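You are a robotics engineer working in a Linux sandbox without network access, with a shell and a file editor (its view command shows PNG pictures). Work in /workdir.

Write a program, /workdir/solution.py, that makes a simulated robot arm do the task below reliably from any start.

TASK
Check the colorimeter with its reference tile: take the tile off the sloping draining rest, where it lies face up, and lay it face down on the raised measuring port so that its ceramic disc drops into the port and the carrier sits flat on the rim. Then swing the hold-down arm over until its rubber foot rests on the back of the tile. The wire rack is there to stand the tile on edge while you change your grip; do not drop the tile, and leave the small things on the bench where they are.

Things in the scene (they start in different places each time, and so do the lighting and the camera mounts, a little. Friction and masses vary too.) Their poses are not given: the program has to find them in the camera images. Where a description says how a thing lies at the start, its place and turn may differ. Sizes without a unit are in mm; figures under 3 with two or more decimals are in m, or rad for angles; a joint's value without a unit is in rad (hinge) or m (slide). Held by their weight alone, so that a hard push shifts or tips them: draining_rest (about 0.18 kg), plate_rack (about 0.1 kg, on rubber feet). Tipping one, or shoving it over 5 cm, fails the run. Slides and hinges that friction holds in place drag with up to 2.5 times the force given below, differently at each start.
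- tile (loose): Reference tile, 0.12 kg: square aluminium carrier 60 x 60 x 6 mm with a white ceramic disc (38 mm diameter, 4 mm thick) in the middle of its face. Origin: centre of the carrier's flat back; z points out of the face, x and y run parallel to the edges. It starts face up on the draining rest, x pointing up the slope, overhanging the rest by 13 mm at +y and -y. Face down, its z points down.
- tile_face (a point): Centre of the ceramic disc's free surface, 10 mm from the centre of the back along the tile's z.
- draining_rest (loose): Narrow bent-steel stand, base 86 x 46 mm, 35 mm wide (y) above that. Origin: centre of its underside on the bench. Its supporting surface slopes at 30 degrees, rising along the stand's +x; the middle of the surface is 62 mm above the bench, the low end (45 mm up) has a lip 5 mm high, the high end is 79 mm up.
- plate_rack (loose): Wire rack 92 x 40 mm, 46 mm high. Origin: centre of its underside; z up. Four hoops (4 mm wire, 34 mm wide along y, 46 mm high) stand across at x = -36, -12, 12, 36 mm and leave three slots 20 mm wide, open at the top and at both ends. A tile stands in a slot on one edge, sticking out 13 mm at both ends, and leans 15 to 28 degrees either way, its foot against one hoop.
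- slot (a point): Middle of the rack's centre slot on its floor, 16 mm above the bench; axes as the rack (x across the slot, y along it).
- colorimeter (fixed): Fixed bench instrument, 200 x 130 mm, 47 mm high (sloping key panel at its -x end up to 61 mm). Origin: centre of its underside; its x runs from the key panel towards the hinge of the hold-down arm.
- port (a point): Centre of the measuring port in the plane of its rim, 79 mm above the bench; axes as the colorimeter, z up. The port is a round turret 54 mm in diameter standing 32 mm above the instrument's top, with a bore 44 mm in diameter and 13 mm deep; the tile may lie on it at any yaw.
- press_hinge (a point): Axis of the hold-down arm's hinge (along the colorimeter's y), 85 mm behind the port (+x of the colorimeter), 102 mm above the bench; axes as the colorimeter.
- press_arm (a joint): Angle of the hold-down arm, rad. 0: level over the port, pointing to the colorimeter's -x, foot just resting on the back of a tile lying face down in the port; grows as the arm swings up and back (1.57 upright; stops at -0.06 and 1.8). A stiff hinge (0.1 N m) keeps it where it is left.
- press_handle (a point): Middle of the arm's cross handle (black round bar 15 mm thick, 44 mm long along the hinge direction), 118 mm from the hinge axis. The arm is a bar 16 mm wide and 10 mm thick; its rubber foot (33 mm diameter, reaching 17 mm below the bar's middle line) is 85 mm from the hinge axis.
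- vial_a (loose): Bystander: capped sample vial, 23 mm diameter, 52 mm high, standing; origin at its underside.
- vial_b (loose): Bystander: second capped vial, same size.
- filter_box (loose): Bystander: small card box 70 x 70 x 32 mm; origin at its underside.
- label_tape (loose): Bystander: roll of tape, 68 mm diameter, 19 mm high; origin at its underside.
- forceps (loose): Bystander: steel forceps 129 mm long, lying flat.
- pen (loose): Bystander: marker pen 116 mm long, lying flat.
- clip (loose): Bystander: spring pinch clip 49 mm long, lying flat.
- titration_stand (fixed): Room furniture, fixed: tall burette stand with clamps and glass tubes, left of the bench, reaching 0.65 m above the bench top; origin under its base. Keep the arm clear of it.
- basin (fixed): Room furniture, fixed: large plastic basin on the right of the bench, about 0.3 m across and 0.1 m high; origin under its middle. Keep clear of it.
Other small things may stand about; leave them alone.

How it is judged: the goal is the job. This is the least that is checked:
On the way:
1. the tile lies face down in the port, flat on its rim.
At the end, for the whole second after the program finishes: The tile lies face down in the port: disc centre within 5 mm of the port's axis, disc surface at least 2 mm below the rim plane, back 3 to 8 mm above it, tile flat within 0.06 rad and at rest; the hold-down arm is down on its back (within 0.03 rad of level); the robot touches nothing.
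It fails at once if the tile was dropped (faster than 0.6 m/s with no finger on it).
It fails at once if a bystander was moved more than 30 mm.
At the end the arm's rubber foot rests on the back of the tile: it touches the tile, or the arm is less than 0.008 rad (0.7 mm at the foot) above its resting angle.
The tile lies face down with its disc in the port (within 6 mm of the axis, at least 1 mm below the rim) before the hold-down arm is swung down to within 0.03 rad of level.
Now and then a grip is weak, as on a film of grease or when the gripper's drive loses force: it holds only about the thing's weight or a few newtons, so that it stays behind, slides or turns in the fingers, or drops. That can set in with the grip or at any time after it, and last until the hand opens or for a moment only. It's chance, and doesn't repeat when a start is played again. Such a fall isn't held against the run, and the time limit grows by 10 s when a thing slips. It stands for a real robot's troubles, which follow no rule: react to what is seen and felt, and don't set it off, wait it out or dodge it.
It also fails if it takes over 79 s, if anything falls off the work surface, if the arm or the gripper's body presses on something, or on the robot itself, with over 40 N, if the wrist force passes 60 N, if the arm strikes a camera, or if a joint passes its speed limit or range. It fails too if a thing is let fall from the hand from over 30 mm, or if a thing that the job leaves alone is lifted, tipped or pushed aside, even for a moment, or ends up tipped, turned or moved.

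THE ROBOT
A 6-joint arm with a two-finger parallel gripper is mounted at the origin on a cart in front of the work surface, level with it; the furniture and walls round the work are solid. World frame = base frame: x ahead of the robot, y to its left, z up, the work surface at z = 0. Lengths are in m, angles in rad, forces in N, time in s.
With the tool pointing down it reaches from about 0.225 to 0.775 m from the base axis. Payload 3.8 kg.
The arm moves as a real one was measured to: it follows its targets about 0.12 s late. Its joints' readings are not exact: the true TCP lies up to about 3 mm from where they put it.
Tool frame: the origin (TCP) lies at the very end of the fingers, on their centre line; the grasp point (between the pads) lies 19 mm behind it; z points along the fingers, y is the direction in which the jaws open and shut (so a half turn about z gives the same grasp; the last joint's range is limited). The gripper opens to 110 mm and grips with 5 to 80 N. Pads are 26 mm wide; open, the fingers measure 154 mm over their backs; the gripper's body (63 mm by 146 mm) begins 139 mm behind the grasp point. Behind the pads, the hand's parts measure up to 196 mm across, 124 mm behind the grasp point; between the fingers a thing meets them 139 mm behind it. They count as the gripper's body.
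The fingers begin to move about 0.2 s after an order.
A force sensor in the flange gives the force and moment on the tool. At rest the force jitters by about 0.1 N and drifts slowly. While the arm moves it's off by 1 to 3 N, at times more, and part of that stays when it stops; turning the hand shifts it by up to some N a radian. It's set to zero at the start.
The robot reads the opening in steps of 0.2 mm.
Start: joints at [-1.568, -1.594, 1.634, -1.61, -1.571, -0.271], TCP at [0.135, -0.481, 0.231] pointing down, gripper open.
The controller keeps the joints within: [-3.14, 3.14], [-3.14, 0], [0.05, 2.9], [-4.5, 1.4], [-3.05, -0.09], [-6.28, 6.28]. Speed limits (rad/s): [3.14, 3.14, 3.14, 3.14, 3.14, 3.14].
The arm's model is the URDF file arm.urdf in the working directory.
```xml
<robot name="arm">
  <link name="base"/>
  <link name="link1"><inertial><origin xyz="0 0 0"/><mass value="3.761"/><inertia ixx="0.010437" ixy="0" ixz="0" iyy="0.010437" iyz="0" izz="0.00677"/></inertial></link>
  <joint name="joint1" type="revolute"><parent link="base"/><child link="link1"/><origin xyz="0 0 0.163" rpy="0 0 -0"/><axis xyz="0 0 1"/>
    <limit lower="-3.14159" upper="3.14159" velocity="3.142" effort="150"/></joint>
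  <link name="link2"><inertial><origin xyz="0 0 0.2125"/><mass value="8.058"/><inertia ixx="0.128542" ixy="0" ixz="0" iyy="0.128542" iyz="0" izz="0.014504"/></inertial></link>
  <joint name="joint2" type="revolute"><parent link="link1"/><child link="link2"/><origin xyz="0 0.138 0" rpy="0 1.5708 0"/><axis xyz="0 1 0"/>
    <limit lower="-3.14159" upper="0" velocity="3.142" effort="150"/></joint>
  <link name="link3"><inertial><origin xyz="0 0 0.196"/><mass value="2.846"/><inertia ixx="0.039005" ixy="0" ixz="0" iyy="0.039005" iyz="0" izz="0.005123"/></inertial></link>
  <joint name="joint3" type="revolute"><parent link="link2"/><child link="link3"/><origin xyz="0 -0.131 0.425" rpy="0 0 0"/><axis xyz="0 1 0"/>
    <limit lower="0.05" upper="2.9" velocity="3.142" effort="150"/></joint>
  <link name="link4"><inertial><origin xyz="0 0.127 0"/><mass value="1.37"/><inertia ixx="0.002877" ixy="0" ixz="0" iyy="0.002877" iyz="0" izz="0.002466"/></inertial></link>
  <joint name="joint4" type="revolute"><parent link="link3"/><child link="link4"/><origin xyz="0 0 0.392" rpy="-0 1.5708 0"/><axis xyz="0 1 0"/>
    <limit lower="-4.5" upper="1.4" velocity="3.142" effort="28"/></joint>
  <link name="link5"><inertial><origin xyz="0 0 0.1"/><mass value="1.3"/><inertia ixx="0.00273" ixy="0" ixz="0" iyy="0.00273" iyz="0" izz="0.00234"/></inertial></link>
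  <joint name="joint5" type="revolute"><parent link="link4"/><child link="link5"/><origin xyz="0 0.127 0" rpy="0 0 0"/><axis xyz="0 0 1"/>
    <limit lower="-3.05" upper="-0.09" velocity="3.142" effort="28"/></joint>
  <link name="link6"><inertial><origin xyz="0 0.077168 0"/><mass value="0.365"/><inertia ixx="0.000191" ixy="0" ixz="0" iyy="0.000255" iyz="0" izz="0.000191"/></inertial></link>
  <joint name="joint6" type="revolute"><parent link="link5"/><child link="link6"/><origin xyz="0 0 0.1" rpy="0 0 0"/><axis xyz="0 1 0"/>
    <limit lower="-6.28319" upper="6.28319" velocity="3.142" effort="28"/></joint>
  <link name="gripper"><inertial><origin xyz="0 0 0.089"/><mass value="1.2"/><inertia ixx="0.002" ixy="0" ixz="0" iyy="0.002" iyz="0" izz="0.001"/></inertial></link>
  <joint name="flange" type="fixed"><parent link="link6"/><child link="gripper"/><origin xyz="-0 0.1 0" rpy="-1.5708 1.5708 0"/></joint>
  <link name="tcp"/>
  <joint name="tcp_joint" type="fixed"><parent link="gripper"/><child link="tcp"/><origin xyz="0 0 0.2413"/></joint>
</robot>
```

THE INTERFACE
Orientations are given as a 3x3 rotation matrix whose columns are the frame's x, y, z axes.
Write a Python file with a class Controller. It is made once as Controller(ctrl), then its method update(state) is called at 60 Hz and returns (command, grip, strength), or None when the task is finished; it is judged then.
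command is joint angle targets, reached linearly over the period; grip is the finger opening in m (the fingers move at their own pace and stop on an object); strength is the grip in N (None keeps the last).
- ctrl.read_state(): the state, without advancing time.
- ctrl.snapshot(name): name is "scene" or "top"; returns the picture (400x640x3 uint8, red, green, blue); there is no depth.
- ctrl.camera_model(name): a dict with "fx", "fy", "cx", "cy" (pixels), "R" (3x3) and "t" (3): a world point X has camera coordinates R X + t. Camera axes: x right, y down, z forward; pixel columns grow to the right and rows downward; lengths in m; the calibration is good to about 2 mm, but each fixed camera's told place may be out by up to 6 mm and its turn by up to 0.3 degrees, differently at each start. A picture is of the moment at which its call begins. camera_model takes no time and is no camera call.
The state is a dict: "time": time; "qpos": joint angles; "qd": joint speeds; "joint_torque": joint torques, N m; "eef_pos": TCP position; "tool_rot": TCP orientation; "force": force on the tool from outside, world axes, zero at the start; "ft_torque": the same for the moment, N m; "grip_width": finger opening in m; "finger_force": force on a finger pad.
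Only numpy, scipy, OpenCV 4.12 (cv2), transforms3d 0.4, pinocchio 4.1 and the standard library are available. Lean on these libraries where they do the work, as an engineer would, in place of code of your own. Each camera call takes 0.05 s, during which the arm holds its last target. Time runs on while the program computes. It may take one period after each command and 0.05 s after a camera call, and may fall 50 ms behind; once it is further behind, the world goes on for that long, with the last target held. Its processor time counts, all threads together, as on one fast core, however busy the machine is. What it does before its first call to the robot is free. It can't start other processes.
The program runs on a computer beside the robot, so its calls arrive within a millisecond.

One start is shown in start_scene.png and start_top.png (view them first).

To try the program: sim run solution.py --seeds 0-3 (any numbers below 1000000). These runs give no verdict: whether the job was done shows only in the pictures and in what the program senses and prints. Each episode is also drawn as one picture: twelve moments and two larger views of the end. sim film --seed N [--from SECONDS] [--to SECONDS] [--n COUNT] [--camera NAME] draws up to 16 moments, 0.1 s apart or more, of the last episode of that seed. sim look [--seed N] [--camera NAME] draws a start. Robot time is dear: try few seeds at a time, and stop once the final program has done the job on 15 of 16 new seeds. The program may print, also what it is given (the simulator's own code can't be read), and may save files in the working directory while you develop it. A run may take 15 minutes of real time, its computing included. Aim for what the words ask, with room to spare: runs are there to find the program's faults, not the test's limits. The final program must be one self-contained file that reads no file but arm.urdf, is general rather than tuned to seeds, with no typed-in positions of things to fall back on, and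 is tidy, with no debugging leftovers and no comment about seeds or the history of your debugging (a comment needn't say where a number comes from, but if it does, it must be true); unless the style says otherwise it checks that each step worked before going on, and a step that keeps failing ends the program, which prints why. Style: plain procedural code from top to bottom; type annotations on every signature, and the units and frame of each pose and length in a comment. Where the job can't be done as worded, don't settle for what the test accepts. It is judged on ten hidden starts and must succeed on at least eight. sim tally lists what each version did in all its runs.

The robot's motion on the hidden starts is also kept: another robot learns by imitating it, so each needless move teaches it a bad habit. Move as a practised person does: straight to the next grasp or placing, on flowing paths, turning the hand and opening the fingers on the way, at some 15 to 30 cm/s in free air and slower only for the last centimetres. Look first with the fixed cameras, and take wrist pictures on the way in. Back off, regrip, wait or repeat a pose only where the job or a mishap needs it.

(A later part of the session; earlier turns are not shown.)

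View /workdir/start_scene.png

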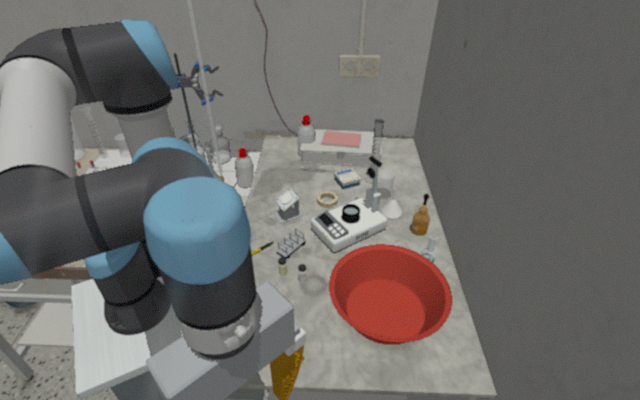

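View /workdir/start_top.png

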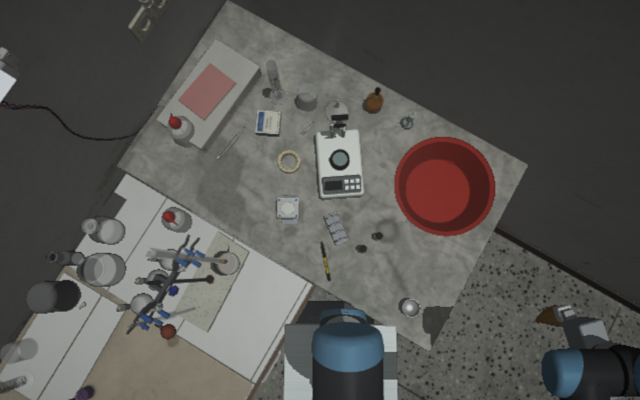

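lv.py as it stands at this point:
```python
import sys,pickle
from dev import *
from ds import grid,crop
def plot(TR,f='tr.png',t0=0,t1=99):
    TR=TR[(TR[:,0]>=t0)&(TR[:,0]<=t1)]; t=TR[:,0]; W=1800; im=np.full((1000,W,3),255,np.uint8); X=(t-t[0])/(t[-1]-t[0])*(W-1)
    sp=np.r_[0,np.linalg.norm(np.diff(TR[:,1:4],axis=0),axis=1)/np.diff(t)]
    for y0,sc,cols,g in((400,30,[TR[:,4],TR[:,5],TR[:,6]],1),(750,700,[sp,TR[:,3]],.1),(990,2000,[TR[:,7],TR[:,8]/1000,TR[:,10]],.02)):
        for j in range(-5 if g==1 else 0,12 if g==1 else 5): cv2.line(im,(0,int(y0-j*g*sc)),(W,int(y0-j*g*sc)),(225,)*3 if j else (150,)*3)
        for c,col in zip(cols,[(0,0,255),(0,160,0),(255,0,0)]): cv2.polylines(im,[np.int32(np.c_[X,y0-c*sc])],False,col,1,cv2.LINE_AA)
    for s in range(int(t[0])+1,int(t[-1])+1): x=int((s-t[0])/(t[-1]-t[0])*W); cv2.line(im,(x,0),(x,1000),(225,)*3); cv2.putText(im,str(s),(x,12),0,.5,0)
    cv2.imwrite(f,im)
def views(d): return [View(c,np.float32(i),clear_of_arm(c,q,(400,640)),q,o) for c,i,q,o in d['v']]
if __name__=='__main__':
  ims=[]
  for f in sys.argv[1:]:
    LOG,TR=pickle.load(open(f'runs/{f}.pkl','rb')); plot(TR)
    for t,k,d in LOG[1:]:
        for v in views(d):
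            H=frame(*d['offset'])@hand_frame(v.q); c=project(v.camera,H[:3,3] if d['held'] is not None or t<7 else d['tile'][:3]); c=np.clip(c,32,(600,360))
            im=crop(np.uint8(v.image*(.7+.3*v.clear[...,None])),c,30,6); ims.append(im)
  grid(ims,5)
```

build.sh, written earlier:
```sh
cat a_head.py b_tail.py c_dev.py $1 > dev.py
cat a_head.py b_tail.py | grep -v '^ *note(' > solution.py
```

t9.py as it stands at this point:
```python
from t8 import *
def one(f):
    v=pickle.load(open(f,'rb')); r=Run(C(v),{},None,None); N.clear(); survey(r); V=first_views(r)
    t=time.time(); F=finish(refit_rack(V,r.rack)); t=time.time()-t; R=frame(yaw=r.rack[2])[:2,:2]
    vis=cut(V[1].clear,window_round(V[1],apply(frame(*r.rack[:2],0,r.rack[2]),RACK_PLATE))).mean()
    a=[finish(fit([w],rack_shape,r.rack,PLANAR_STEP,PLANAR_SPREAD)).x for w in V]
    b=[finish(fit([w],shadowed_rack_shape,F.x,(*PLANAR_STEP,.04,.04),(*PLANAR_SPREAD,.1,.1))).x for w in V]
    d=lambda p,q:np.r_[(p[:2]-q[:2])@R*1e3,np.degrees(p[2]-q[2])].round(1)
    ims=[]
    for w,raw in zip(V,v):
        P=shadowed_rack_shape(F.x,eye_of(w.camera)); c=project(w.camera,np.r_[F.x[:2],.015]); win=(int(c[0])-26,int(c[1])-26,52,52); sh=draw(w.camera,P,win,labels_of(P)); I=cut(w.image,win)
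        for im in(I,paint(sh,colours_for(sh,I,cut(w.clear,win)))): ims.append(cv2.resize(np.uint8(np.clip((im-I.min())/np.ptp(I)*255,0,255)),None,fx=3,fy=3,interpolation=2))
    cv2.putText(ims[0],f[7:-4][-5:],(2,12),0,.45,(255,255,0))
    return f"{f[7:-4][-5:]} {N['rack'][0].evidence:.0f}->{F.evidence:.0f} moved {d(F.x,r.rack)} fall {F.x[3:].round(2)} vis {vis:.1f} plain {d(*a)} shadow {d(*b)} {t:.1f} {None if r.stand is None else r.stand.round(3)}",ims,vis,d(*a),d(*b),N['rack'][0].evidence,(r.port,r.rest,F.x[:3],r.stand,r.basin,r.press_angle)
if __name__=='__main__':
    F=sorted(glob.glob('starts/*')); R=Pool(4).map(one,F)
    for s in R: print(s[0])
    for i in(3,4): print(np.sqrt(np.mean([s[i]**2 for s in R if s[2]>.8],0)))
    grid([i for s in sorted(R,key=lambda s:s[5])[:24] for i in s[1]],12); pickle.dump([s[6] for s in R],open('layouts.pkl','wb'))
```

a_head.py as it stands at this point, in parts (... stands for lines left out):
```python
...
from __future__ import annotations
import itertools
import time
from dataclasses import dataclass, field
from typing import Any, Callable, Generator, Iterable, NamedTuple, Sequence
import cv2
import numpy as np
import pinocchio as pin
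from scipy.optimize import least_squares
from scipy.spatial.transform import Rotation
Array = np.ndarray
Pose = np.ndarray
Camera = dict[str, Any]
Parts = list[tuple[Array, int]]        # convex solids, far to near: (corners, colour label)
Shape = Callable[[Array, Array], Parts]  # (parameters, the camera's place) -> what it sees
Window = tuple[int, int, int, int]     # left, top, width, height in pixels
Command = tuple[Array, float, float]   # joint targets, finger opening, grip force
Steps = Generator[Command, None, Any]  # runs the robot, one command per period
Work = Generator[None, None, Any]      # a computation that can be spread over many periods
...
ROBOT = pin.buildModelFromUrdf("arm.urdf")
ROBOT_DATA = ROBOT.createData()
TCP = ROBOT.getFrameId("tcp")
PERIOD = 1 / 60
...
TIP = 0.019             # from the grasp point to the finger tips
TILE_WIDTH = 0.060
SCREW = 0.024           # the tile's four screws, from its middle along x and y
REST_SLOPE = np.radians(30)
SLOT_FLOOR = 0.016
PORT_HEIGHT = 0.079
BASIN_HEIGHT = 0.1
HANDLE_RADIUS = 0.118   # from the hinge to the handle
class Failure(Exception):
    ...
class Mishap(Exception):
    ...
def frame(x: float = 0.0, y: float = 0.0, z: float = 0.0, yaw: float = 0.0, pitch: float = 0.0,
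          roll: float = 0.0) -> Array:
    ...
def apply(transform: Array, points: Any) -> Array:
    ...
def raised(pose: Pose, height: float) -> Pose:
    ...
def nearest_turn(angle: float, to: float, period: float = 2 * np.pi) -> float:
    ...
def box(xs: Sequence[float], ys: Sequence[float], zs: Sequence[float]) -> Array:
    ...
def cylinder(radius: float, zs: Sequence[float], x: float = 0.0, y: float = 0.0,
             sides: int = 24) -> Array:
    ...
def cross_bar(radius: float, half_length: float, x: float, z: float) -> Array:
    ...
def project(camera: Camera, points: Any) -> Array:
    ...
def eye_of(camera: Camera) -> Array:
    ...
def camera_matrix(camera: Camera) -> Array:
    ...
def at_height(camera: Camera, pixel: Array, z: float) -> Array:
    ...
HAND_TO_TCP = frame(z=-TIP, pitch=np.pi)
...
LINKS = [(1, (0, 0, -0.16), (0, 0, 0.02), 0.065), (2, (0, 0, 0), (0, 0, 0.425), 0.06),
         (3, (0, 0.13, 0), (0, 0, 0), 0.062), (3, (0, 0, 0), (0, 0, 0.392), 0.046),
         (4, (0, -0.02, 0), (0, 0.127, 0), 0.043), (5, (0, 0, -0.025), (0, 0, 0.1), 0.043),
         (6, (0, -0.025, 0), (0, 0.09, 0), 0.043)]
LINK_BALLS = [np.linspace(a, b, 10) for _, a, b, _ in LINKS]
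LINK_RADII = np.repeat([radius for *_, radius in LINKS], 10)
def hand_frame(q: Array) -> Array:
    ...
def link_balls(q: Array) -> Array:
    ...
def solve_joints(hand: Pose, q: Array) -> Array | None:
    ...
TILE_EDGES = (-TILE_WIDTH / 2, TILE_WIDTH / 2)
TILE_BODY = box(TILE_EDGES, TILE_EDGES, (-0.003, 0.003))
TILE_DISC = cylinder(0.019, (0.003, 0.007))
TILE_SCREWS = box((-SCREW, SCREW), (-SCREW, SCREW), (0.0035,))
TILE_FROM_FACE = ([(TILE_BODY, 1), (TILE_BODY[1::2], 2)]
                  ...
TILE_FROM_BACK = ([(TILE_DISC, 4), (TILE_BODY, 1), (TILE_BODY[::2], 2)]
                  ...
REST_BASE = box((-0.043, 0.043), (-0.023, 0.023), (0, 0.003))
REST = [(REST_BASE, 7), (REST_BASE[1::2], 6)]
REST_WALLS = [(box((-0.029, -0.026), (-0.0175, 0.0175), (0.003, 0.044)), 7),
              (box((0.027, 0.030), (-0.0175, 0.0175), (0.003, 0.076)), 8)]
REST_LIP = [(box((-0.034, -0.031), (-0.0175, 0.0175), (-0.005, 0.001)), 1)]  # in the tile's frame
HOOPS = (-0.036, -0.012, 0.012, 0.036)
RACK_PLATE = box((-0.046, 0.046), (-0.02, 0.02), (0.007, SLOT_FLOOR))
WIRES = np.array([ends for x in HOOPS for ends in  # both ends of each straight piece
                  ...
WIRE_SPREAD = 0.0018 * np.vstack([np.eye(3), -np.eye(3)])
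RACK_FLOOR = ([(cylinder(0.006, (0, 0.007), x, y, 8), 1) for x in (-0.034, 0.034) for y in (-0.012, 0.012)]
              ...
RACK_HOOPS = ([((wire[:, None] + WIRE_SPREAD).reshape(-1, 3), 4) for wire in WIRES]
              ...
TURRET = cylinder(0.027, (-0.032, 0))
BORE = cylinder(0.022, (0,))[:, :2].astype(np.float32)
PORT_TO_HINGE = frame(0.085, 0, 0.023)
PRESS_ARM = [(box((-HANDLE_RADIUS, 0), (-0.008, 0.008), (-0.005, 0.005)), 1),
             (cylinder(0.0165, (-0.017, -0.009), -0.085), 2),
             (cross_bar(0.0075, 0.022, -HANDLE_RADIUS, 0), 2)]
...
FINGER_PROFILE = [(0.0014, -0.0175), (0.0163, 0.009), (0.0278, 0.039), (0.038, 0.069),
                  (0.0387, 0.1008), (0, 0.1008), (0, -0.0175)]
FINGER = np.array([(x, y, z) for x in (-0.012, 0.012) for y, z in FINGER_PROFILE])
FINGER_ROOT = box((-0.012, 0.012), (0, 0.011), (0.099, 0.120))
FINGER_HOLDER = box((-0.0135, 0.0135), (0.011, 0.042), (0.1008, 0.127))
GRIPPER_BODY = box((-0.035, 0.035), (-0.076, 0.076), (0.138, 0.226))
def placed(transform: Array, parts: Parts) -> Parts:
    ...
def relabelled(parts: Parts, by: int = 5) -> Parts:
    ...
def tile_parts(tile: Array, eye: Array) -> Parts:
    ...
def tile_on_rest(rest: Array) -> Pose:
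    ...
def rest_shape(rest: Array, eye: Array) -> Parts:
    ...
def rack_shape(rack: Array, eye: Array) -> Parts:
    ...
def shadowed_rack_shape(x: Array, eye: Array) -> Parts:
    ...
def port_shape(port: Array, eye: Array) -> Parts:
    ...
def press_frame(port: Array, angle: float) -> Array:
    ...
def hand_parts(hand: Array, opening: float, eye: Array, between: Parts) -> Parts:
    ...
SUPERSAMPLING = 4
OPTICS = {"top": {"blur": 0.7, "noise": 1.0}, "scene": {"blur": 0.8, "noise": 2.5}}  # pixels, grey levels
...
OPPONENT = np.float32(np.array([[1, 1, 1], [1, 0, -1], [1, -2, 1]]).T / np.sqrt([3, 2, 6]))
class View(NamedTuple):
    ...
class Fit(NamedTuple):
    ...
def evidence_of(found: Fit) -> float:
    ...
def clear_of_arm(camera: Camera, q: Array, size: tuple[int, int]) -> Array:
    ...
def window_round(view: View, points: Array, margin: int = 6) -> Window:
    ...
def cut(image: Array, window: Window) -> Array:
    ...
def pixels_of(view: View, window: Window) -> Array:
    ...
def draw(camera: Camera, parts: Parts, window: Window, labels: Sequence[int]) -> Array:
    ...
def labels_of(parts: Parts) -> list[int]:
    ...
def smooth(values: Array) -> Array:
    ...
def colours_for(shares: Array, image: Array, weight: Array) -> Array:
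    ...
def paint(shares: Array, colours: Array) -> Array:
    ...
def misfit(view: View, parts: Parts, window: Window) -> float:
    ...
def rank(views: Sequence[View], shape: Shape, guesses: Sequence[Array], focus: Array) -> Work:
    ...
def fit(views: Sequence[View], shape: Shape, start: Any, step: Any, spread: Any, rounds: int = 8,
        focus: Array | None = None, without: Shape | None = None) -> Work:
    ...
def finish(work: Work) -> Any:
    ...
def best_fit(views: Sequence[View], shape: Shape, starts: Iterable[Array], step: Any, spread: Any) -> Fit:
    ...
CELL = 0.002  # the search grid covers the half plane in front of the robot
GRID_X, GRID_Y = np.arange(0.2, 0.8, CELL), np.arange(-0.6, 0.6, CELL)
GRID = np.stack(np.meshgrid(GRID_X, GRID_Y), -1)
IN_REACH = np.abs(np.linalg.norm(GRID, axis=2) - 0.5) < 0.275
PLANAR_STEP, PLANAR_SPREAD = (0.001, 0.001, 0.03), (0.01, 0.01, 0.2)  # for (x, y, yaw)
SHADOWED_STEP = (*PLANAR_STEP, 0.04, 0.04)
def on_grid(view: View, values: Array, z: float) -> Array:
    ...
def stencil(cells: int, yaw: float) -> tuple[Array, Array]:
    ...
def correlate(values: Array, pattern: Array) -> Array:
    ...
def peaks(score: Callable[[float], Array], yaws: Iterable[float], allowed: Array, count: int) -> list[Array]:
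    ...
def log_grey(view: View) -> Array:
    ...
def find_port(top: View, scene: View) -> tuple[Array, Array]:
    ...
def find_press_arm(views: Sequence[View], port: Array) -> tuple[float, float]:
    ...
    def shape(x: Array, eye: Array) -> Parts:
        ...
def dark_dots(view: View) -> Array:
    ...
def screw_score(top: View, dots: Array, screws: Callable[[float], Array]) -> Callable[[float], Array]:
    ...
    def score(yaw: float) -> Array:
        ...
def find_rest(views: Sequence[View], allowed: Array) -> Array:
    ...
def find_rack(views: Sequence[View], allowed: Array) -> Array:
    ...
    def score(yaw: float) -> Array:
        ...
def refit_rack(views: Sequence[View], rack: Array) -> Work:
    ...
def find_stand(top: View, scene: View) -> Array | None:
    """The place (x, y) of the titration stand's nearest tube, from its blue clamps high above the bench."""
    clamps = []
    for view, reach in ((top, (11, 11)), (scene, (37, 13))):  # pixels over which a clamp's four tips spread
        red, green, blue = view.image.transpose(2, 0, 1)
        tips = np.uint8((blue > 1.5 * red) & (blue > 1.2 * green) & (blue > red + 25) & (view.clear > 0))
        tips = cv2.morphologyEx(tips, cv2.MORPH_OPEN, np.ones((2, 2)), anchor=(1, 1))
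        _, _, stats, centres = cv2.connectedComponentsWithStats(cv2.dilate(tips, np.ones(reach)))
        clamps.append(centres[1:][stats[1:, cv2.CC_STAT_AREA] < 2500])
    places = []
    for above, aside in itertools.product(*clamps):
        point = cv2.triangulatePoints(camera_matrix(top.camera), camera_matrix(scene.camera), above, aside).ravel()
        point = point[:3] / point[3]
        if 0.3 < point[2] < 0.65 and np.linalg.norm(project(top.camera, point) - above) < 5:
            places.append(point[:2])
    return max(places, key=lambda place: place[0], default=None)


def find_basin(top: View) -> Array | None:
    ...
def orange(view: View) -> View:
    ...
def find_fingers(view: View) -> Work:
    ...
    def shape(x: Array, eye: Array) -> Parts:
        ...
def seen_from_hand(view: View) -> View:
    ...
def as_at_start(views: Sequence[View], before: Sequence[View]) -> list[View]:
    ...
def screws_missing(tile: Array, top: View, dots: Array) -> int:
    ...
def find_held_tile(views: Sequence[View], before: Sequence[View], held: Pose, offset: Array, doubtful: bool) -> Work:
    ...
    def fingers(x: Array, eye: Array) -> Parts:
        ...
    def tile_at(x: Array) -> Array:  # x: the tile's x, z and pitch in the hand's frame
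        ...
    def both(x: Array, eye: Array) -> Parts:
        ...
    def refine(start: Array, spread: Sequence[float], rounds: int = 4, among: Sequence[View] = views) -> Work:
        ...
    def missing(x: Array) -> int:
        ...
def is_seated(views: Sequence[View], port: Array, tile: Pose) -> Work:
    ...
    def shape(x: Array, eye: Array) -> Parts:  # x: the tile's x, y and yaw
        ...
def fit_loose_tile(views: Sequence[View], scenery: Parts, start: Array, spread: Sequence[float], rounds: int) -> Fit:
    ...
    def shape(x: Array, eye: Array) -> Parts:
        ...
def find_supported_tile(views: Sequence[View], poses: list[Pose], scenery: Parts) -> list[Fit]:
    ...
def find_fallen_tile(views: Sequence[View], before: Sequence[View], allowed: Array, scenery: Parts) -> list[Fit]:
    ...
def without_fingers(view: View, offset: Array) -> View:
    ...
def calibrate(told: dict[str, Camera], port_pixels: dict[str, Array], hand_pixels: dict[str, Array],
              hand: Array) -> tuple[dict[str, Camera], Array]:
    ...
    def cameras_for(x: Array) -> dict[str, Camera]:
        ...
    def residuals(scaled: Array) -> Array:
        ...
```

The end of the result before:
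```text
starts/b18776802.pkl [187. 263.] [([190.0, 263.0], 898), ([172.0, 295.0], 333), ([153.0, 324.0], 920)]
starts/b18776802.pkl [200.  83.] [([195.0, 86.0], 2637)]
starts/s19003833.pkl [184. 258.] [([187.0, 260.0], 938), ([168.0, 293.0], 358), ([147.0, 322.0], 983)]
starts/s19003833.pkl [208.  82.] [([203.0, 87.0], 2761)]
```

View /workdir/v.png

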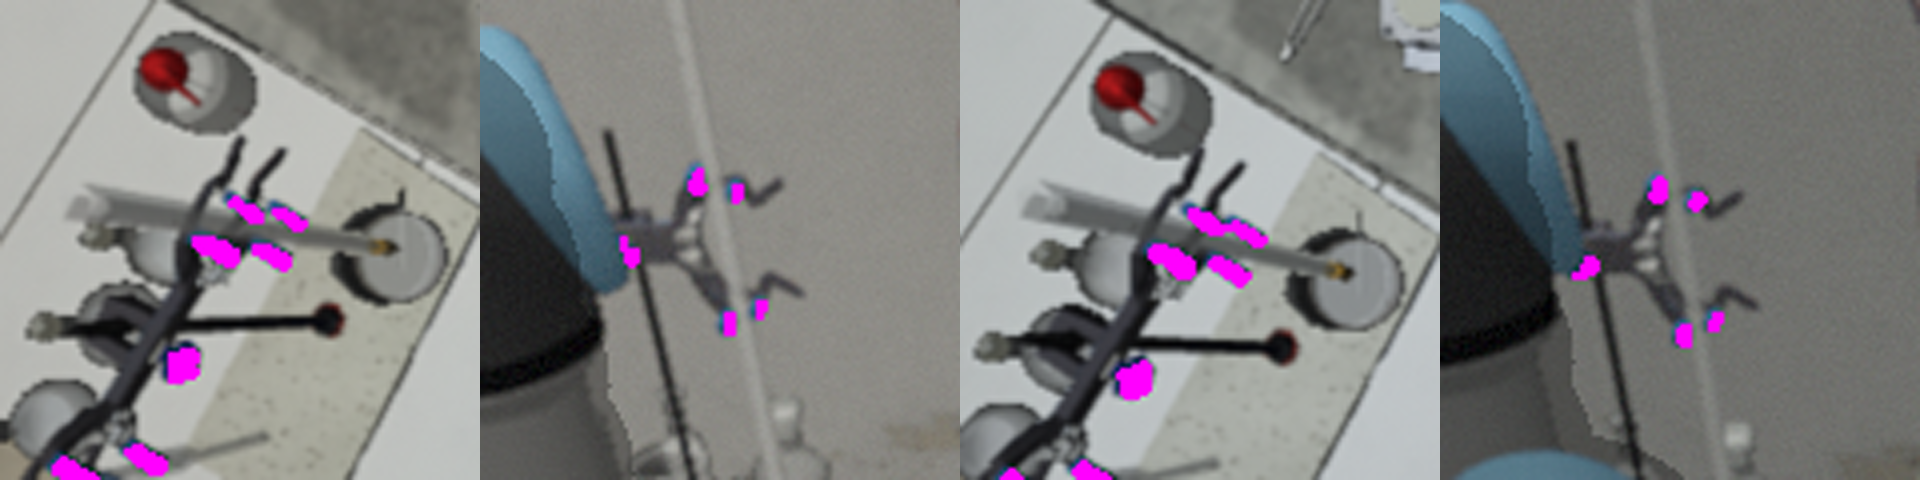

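```bash
cd /workdir && sed -i 's/cv2.CC_STAT_AREA\] < 2500/cv2.CC_STAT_AREA] < 4000/; s/point) - above) < 5:/point) - above) < 7:/' a_head.py && sh build.sh && export OMP_NUM_THREADS=1 && python t9.py | awk '{print $1, $(NF-1), $NF}' | tr '\n' ';' ; cat > t12.py <<'E'
from lv import *
import dev
from multiprocessing import Pool
L=[]
dev.note=lambda *a:L.append(a)
cams=dict(zip(OPTICS,[v.camera for v in views(pickle.load(open('runs/18835421.pkl','rb'))[0][0][2])]))
def one(kl):
    k,(p,t,rk,stand,basin,pa)=kl
    r=Run(None,{},np.array([-1.568,-1.594,1.634,-1.61,-1.571,-.271]),np.zeros((20,5))); r.cameras=cams; r.port,r.rest,r.rack,r.stand,r.basin,r.press_angle=p,t,rk,stand,basin,pa; r.aims[:]=(.135,-.481,.25,-1.297,0); L.clear()
    def go(h,travel=True):
        P=path_to(r,h,.27,clear_bulge(r,h) if travel else np.zeros(3))
        for a in P[::5]+[h]: r.q=solve_joints(a,r.q)
        r.aims[:]=h
    err=''; B=obstacles(r); cr=[]; p2=None
    try:
        t0=time.time(); tile=tile_on_rest(t); p1=plan_pick(r,tile); t1=time.time()
        r.opening=WIDE; go(raised(p1.grasp,.09)); go(raised(p1.grasp,.045),0); r.held=tile_in_hand(p1.grasp,tile); r.opening=SHUT; rel=hand_for(p1.goal,r.held)
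        go(hand_for(raised(tile_in_slot(rk,p1.goal[3],.04,.0055),.068),r.held)); go(rel,0); r.held=None
        tile=tile_in_slot(rk,p1.goal[3],REST_LEAN,REST_HEEL); t2=time.time(); p2=plan_pick(r,tile); t3=time.time(); go(p2.grasp,0); r.held=tile_in_hand(p2.grasp,tile); go(raised(p2.grasp,.065),0)
        fin=hand_for(p2.goal,r.held); cr=[round(crowding(B,h,NARROW)*1e3) for h in(p1.grasp,rel,p2.grasp,fin)]
        go(raised(fin,.052)); go(fin,0); r.held=None; go(raised(fin,.07),0); r.opening=0; b=pushing(r,pa); go(np.r_[apply(frame(*b[:4]),(-.045,0,.045)),b[3:]]); go(b,0)
        if p2.place!='port': err='AGAIN '+p2.place
    except Failure as e: return f'{k} {np.r_[p,t,rk].round(2).tolist()} {e} {len(L)}'
    return f"{k} {np.r_[p[:2],t[:2],rk[:2]].round(2).tolist()} {p1.cost:.1f} {p2.cost:.1f} yaws {np.degrees([t[2],p1.goal[3],p2.goal[3]]).round()} tilts {np.degrees([p1.grasp[4],rel[4],p2.grasp[4],fin[4]]).round()} {cr} {[(a[1].tolist(),round(float(a[2]),3)) for a in L if a[1].any() or a[2]>0]} {t1-t0:.2f} {t3-t2:.2f} {err}"
if __name__=='__main__':
    for s in Pool(4).map(one,list(enumerate(pickle.load(open('layouts.pkl','rb'))))): print(s)
E
python t12.py
```

```text
a00 [0.326 0.326];a01 [0.322 0.327];a02 [0.323 0.328];a03 [0.322 0.324];a04 [0.319 0.325];a05 [0.323 0.324];a06 [0.322 0.326];a07 [0.321 0.324];a08 [0.325 0.324];a09 [0.325 0.328];a10 [0.324 0.326];a11 [0.316 0.323];a12 [0.323 0.326];a13 [0.324 0.327];a14 [0.32 0.331];a15 [0.324 0.325];05455 [0.322 0.321];05562 [0.323 0.323];45946 [0.32 0.324];50299 [0.325 0.331];65330 [0.318 0.328];65897 [0.32 0.32];06206 [0.325 0.326];17647 [0.318 0.329];26001 [0.321 0.328];66200 [0.322 0.321];76802 [0.317 0.321];35421 [0.325 0.328];83486 [0.322 0.326];83534 [0.321 0.327];83589 [0.325 0.318];83776 [0.324 0.327];95798 [0.324 0.321];96555 [0.315 0.324];96848 [0.322 0.323];97809 0.33 ];03366 [0.322 0.322];03833 [0.314 0.322];07060 [0.319 0.323];07747 [0.323 0.321];11507 [0.324 0.327];11688 [0.323 0.328];16337 [0.318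 0.325];16544 [0.323 0.324];19987 [0.321 0.327];20702 [0.319 0.325];24762 [0.322 0.328];25379 [0.317 0.325];28880 [0.321 0.323];29240 0.32 ];32405 [0.321 0.323];34553 [0.324 0.327];35784 [0.327 0.329];37371 [0.319 0.326];39587 [0.325 0.327];41819 [0.321 0.326];43277 [0.321 0.325];44746 [0.319 0.325];48962 [0.32 0.327];49630 [0.322 0.323];52789 [0.324 0.321];54274 [0.322 0.332];57575 [0.322 0.318];57770 [0.321 0.324];[1.80608539 1.36758099 0.70769579];[1.30756347 1.91731873 0.72360978];0 [0.56, -0.06, 0.52, 0.37, 0.45, 0.14] 2.7 0.8 yaws [27. 47. -4.] tilts [ 24. -47.  32. -39.] [0, 0, 0, 0] [([0.05, -0.03, 0.0], 0.0), ([0.0, 0.0, 0.025], 0.0)] 0.14 0.05 
1 [0.59, 0.04, 0.55, 0.28, 0.41, 0.19] 2.1 0.6 yaws [11. 12. -0.] tilts [ 36. -35.  32. -39.] [0, 0, 0, 0] [([0.0, 0.0, 0.025], 0.0)] 0.09 0.05 
2 [0.55, 0.04, 0.52, 0.3, 0.51, 0.19] 7.2 3.1 yaws [ 22. 152.   4.] tilts [ 40. -31.  20. -51.] [0, 0, 0, 0] [([0.05, -0.03, 0.0], 0.0), ([0.0, 0.0, 0.025], 0.0)] 0.16 0.04 
3 [0.59, -0.05, 0.55, 0.25, 0.49, 0.07] 2.3 0.7 yaws [22. -9. -9.] tilts [ 36. -35.  32. -39.] [0, 0, 0, 0] [([0.0, 0.0, 0.025], 0.0)] 0.08 0.03 
4 [0.53, 0.01, 0.63, 0.27, 0.53, 0.17] 10.0 0.6 yaws [-12. -19.  -1.] tilts [ 20. -51.  32. -39.] [0, 15, 0, 0] [([0, 0, 0], 0.006)] 0.29 0.04 
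5 [0.46, 0.04, 0.49, 0.34, 0.48, 0.21] 2.1 0.5 yaws [16. 18.  8.] tilts [ 32. -39.  36. -35.] [0, 0, 0, 0] [([0.05, -0.03, 0.0], 0.0), ([0.0, 0.0, 0.025], 0.0)] 0.10 0.05 
6 [0.61, 0.07, 0.5, 0.36, 0.46, 0.2] 7.3 0.6 yaws [  2. -12.   7.] tilts [ 36. -35.  32. -39.] [0, 10, 0, 0] [([0.0, -0.06, 0.0], 0.003), ([0.0, 0.0, 0.025], 0.0)] 0.17 0.04 
7 [0.55, 0.02, 0.47, 0.24, 0.49, 0.16] 5.1 3.6 yaws [24. 27.  2.] tilts [ 32. -39.  12. -59.] [0, 0, 3, 0] [([0.0, 0.0, 0.025], 0.0)] 0.09 0.05 
8 [0.51, -0.01, 0.6, 0.3, 0.44, 0.14] 2.7 0.5 yaws [ 39. -11.  -1.] tilts [ 24. -47.  36. -35.] [0, 0, 0, 0] [([0.0, 0.0, 0.025], 0.0)] 0.17 0.06 
9 [0.46, -0.02, 0.48, 0.18, 0.61, 0.19] 2.3 0.5 yaws [43. 14.  7.] tilts [ 28. -43.  32. -39.] [0, 0, 0, 0] [([-0.05, 0.0, 0.0], 0.0), ([0.0, 0.0, 0.025], 0.0)] 0.11 0.06 
10 [0.59, -0.03, 0.6, 0.24, 0.45, 0.19] 3.1 1.0 yaws [ -6.  49. -10.] tilts [ 28. -43.  32. -39.] [0, 0, 0, 0] [([0.0, 0.0, 0.025], 0.0)] 0.08 0.04 
11 [0.61, -0.03, 0.45, 0.16, 0.57, 0.11] 2.5 0.9 yaws [-25.  -7. -12.] tilts [ 32. -39.  28. -43.] [0, 0, 0, 0] [([0.0, 0.0, 0.025], 0.0)] 0.08 0.05 
12 [0.59, -0.06, 0.47, 0.22, 0.58, 0.21] 2.1 0.5 yaws [14. -6.  0.] tilts [ 32. -39.  32. -39.] [0, 0, 0, 0] [([0.0, 0.0, 0.025], 0.0)] 0.15 0.06 
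13 [0.6, -0.07, 0.64, 0.25, 0.56, 0.17] 6.6 0.6 yaws [-16. -19.  -1.] tilts [ 20. -51.  32. -39.] [0, 8, 0, 0] [([0.0, 0.0, 0.025], 0.0)] 0.30 0.04 
14 [0.6, -0.02, 0.49, 0.19, 0.57, 0.11] 2.1 0.5 yaws [21. 12.  2.] tilts [ 32. -39.  32. -39.] [0, 0, 0, 0] [([0.0, 0.0, 0.025], 0.0), ([0.0, 0.0, 0.025], 0.0)] 0.06 0.04 
15 [0.5, 0.0, 0.58, 0.21, 0.45, 0.14] 2.3 0.5 yaws [-21.  20.   9.] tilts [ 32. -39.  36. -35.] [0, 0, 0, 0] [([0.0, 0.0, 0.025], 0.0)] 0.10 0.06 
16 [0.54, -0.05, 0.57, 0.21, 0.41, 0.16] 2.2 0.7 yaws [12. 16.  8.] tilts [ 36. -35.  36. -35.] [0, 0, 0, 0] [] 0.07 0.03 
17 [0.45, 0.05, 0.5, 0.2, 0.61, 0.19] 2.5 0.9 yaws [ -1.   9. -21.] tilts [ 28. -43.  28. -43.] [0, 0, 0, 0] [([-0.05, 0.0, 0.09], 0.0), ([0.0, 0.0, 0.025], 0.0)] 0.06 0.03 
18 [0.58, -0.03, 0.5, 0.17, 0.39, 0.18] 2.2 0.7 yaws [-0.  9.  7.] tilts [ 36. -35.  32. -39.] [0, 0, 0, 0] [([0.0, 0.0, 0.025], 0.0)] 0.05 0.03 
19 [0.5, -0.01, 0.47, 0.24, 0.6, 0.24] 4.3 1.1 yaws [-15.  -7.   4.] tilts [ 48. -23.  20. -51.] [0, 0, 0, 0] [([0.0, 0.0, 0.025], 0.0)] 0.05 0.03 
20 [0.55, -0.06, 0.47, 0.29, 0.57, 0.2] 2.1 0.5 yaws [5. 2. 3.] tilts [ 32. -39.  36. -35.] [0, 0, 0, 0] [([0.0, 0.0, 0.025], 0.0)] 0.09 0.05 
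21 [0.52, 0.01, 0.61, 0.21, 0.44, 0.21] 2.3 0.6 yaws [ 8. 32.  3.] tilts [ 28. -43.  36. -35.] [0, 0, 0, 0] [([0.0, 0.0, 0.025], 0.0), ([0.0, 0.0, 0.025], 0.0)] 0.08 0.05 
22 [0.55, -0.0, 0.48, 0.22, 0.61, 0.14] 2.3 0.5 yaws [32.  7. -1.] tilts [ 28. -43.  32. -39.] [0, 0, 0, 0] [([0.0, 0.0, 0.025], 0.0)] 0.09 0.05 
23 [0.49, 0.01, 0.59, 0.19, 0.45, 0.18] 2.1 0.5 yaws [20.  8. -4.] tilts [ 36. -35.  36. -35.] [0, 0, 0, 0] [([-0.05, 0.0, 0.09], 0.0), ([0.0, 0.0, 0.025], 0.0)] 0.09 0.05 
24 [0.52, -0.07, 0.51, 0.38, 0.49, 0.19] 2.5 0.7 yaws [28. 38. -2.] tilts [ 24. -47.  36. -35.] [0, 0, 0, 0] [([0.05, -0.03, 0.0], 0.0), ([0.0, 0.0, 0.025], 0.0)] 0.10 0.06 
25 [0.61, -0.06, 0.55, 0.22, 0.61, 0.06] 3.2 1.6 yaws [-0. -1.  7.] tilts [ 28. -43.  16. -55.] [0, 0, 0, 0] [([0.0, 0.0, 0.025], 0.0)] 0.05 0.04 
26 [0.57, -0.06, 0.54, 0.24, 0.46, 0.07] 9.0 5.6 yaws [-10.  -3.  -5.] tilts [ 28. -43.  16. -55.] [0, 4, 8, 0] [([0.0, 0.0, 0.025], 0.0)] 0.28 0.05 
27 [0.49, 0.04, 0.62, 0.2, 0.47, 0.21] 9.1 3.2 yaws [  4. 171.  13.] tilts [ 28. -43.  24. -47.] [0, 0, 0, 0] [([-0.05, 0.0, 0.14], 0.006), ([0.0, -0.06, 0.0], 0.006), ([0.0, 0.0, 0.025], 0.0)] 0.25 0.03 
28 [0.58, -0.05, 0.58, 0.17, 0.4, 0.17] 2.1 0.5 yaws [11. -9.  2.] tilts [ 36. -35.  32. -39.] [0, 0, 0, 0] [([0.0, 0.0, 0.025], 0.0)] 0.11 0.04 
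29 [0.45, 0.04, -0.11, 0.6, 0.27, 0.84, 0.63, 0.01, -0.23] there is no clear path for the arm 3
30 [0.6, -0.05, 0.48, 0.28, 0.52, 0.19] 3.5 1.8 yaws [ 9. 35.  2.] tilts [ 32. -39.  16. -55.] [0, 0, 1, 0] [([0.0, 0.0, 0.025], 0.0)] 0.08 0.04 
31 [0.56, 0.01, 0.42, 0.18, 0.54, 0.14] 2.5 0.8 yaws [-12.  26.  11.] tilts [ 32. -39.  32. -39.] [0, 0, 0, 0] [] 0.08 0.04 
32 [0.58, 0.0, 0.65, 0.17, 0.44, 0.19] 2.6 0.8 yaws [ 7. 33. 11.] tilts [ 28. -43.  32. -39.] [0, 0, 0, 0] [([-0.05, 0.0, 0.14], 0.0), ([0.0, 0.0, 0.025], 0.0)] 0.05 0.03 
33 [0.55, -0.03, 0.66, 0.19, 0.41, 0.09] 18.3 3.2 yaws [ -27. -191.  -39.] tilts [ 20. -51.  32. -39.] [0, 18, 0, 0] [([0.0, 0.0, 0.025], 0.0)] 0.16 0.04 
34 [0.51, -0.0, 0.54, 0.16, 0.42, 0.2] 2.1 0.6 yaws [-6. 15. -8.] tilts [ 36. -35.  36. -35.] [0, 0, 0, 0] [([0.0, 0.0, 0.025], 0.0)] 0.05 0.04 
35 [0.47, -0.04, 0.59, 0.26, 0.42, 0.15] 5.6 0.5 yaws [19. 14.  1.] tilts [ 32. -39.  36. -35.] [4, 3, 0, 0] [([0.0, 0.0, 0.025], 0.0)] 0.07 0.04 
36 [0.54, -0.04, 0.56, 0.36, 0.53, 0.15] 2.3 0.6 yaws [-3. 14. -5.] tilts [ 28. -43.  32. -39.] [0, 0, 0, 0] [([0.0, 0.0, 0.025], 0.0)] 0.09 0.06 
37 [0.59, -0.07, 0.51, 0.27, 0.54, 0.1] 2.3 0.7 yaws [ -3.  11. -13.] tilts [ 32. -39.  32. -39.] [0, 0, 0, 0] [] 0.09 0.05 
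38 [0.47, 0.02, 0.51, 0.3, 0.51, 0.17] 2.0 0.5 yaws [-1. -1.  5.] tilts [ 32. -39.  36. -35.] [0, 0, 0, 0] [([0.0, 0.0, 0.025], 0.0), ([0.0, 0.0, 0.025], 0.0)] 0.09 0.05 
39 [0.51, 0.01, 0.57, 0.19, 0.43, 0.15] 2.2 0.6 yaws [26. 46. 10.] tilts [ 36. -35.  36. -35.] [0, 0, 0, 0] [([-0.05, 0.0, 0.09], 0.0), ([0.0, 0.0, 0.025], 0.0)] 0.08 0.05 
40 [0.55, 0.0, 0.59, 0.26, 0.5, 0.17] 2.2 0.5 yaws [15. -1.  2.] tilts [ 28. -43.  32. -39.] [0, 0, 0, 0] [([0.0, 0.0, 0.025], 0.0)] 0.07 0.06 
41 [0.61, -0.01, 0.52, 0.37, 0.54, 0.2] 2.5 0.6 yaws [35. 16.  6.] tilts [ 24. -47.  32. -39.] [0, 0, 0, 0] [([0.05, -0.03, 0.0], 0.0), ([0.0, 0.0, 0.025], 0.0)] 0.07 0.05 
42 [0.46, -0.04, 0.45, 0.33, 0.46, 0.17] 4.7 0.6 yaws [57.  8. 11.] tilts [ 32. -39.  36. -35.] [4, 0, 0, 0] [([0.05, -0.03, 0.0], 0.004), ([0.05, -0.03, 0.0], 0.005)] 0.12 0.05 
43 [0.58, -0.03, 0.55, 0.23, 0.49, 0.09] 2.1 0.6 yaws [27. 19.  5.] tilts [ 36. -35.  32. -39.] [0, 0, 0, 0] [([0.0, 0.0, 0.025], 0.0)] 0.07 0.03 
44 [0.56, -0.04, 0.54, 0.21, 0.41, 0.1] 2.2 0.6 yaws [ 14. -15.  -3.] tilts [ 36. -35.  32. -39.] [0, 0, 0, 0] [] 0.09 0.04 
45 [0.47, -0.06, 0.53, 0.23, 0.4, 0.15] 2.1 0.6 yaws [18. 14.  8.] tilts [ 36. -35.  32. -39.] [0, 0, 0, 0] [([0.0, 0.0, 0.025], 0.0)] 0.07 0.03 
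46 [0.48, -0.06, 0.56, 0.23, 0.45, 0.08] 2.0 0.5 yaws [ 5.  4. -2.] tilts [ 36. -35.  36. -35.] [0, 0, 0, 0] [([0.0, 0.0, 0.025], 0.0), ([0.0, 0.0, 0.025], 0.0)] 0.06 0.04 
47 [0.57, -0.01, 0.55, 0.21, 0.45, 0.11] 2.5 0.6 yaws [-15.  34.   4.] tilts [ 36. -35.  32. -39.] [0, 0, 0, 0] [([0.0, 0.0, 0.025], 0.0)] 0.08 0.04 
48 [0.55, -0.0, 0.51, 0.21, 0.41, 0.12] 2.1 0.6 yaws [17. 22.  3.] tilts [ 36. -35.  32. -39.] [0, 0, 0, 0] [([0.0, 0.0, 0.025], 0.0)] 0.07 0.03 
49 [0.6, -0.06, 0.52, 0.18, 0.47, 0.05] 6.7 3.3 yaws [ 4. 15. -1.] tilts [ 28. -43.  16. -55.] [0, 4, 4, 0] [([0.0, 0.0, 0.025], 0.0)] 0.16 0.03 
50 [0.5, -0.05, 0.55, 0.15, 0.62, 0.07] 2.6 0.8 yaws [ 11. -33.   1.] tilts [ 32. -39.  28. -43.] [0, 0, 0, 0] [([-0.05, 0.0, 0.14], 0.0), ([0.0, 0.0, 0.025], 0.0)] 0.05 0.05 
51 [0.58, -0.06, 0.54, 0.36, 0.41, 0.1] 9.7 3.5 yaws [  9. 182.   4.] tilts [ 28. -43.  32. -39.] [0, 0, 0, 0] [([0.05, -0.03, 0.0], 0.0)] 0.20 0.04 
52 [0.53, 0.04, 0.53, 0.39, 0.49, 0.22] 2.5 0.6 yaws [53. 28.  1.] tilts [ 24. -47.  32. -39.] [0, 0, 0, 0] [([0.0, 0.0, 0.025], 0.0), ([0.05, -0.03, 0.09], 0.0), ([0.0, 0.0, 0.025], 0.0)] 0.06 0.03 
53 [0.6, -0.06, 0.63, 0.16, 0.47, 0.14] 2.5 0.8 yaws [13. 42. -7.] tilts [ 28. -43.  32. -39.] [0, 0, 0, 0] [([0.0, 0.0, 0.025], 0.0)] 0.06 0.03 
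54 [0.62, 0.01, 0.47, 0.29, 0.53, 0.2] 2.2 0.6 yaws [39.  9. -2.] tilts [ 32. -39.  32. -39.] [0, 0, 0, 0] [([0.05, -0.03, 0.0], 0.0), ([0.0, 0.0, 0.025], 0.0)] 0.07 0.03 
55 [0.54, -0.01, 0.6, 0.25, 0.48, 0.13] 2.4 0.5 yaws [41.  4. -2.] tilts [ 28. -43.  32. -39.] [0, 0, 0, 0] [([0.0, 0.0, 0.025], 0.0)] 0.06 0.04 
56 [0.5, -0.02, 0.53, 0.29, 0.51, 0.15] 2.5 0.7 yaws [ 2. 41. -3.] tilts [ 32. -39.  36. -35.] [0, 0, 0, 0] [] 0.07 0.04 
57 [0.53, -0.0, 0.54, 0.28, 0.42, 0.2] 2.0 0.5 yaws [18.  9.  7.] tilts [ 36. -35.  36. -35.] [0, 0, 0, 0] [] 0.08 0.03 
58 [0.49, -0.02, 0.58, 0.36, 0.46, 0.19] 3.4 0.6 yaws [21. 22.  1.] tilts [ 20. -51.  36. -35.] [0, 1, 0, 0] [([0.05, -0.03, 0.0], 0.0), ([0.0, 0.0, 0.025], 0.0)] 0.06 0.04 
59 [0.6, -0.07, 0.65, 0.19, 0.4, 0.16] 2.2 0.5 yaws [ 2. -3. -7.] tilts [ 28. -43.  32. -39.] [0, 0, 0, 0] [] 0.06 0.05 
60 [0.61, -0.05, 0.48, 0.26, 0.62, 0.17] 2.6 0.8 yaws [32.  4. -4.] tilts [ 28. -43.  24. -47.] [0, 0, 0, 0] [([0.0, 0.0, 0.025], 0.0)] 0.09 0.05 
61 [0.6, 0.01, 0.64, 0.25, 0.49, 0.15] 2.7 0.7 yaws [ 7. 44.  2.] tilts [ 24. -47.  32. -39.] [0, 0, 0, 0] [([0.0, 0.0, 0.025], 0.0)] 0.09 0.06 
62 [0.43, -0.07, 0.48, 0.17, 0.44, 0.09] 5.4 1.8 yaws [ 31. -12.  -7.] tilts [ 20. -51.  36. -35.] [0, 2, 3, 0] [([0.0, 0.0, 0.025], 0.0), ([0.0, 0.0, 0.025], 0.0)] 0.18 0.06 
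63 [0.61, -0.07, 0.45, 0.17, 0.51, 0.09] 2.3 0.6 yaws [ 13. -20.  -1.] tilts [ 36. -35.  32. -39.] [0, 0, 0, 0] [] 0.06 0.04
```

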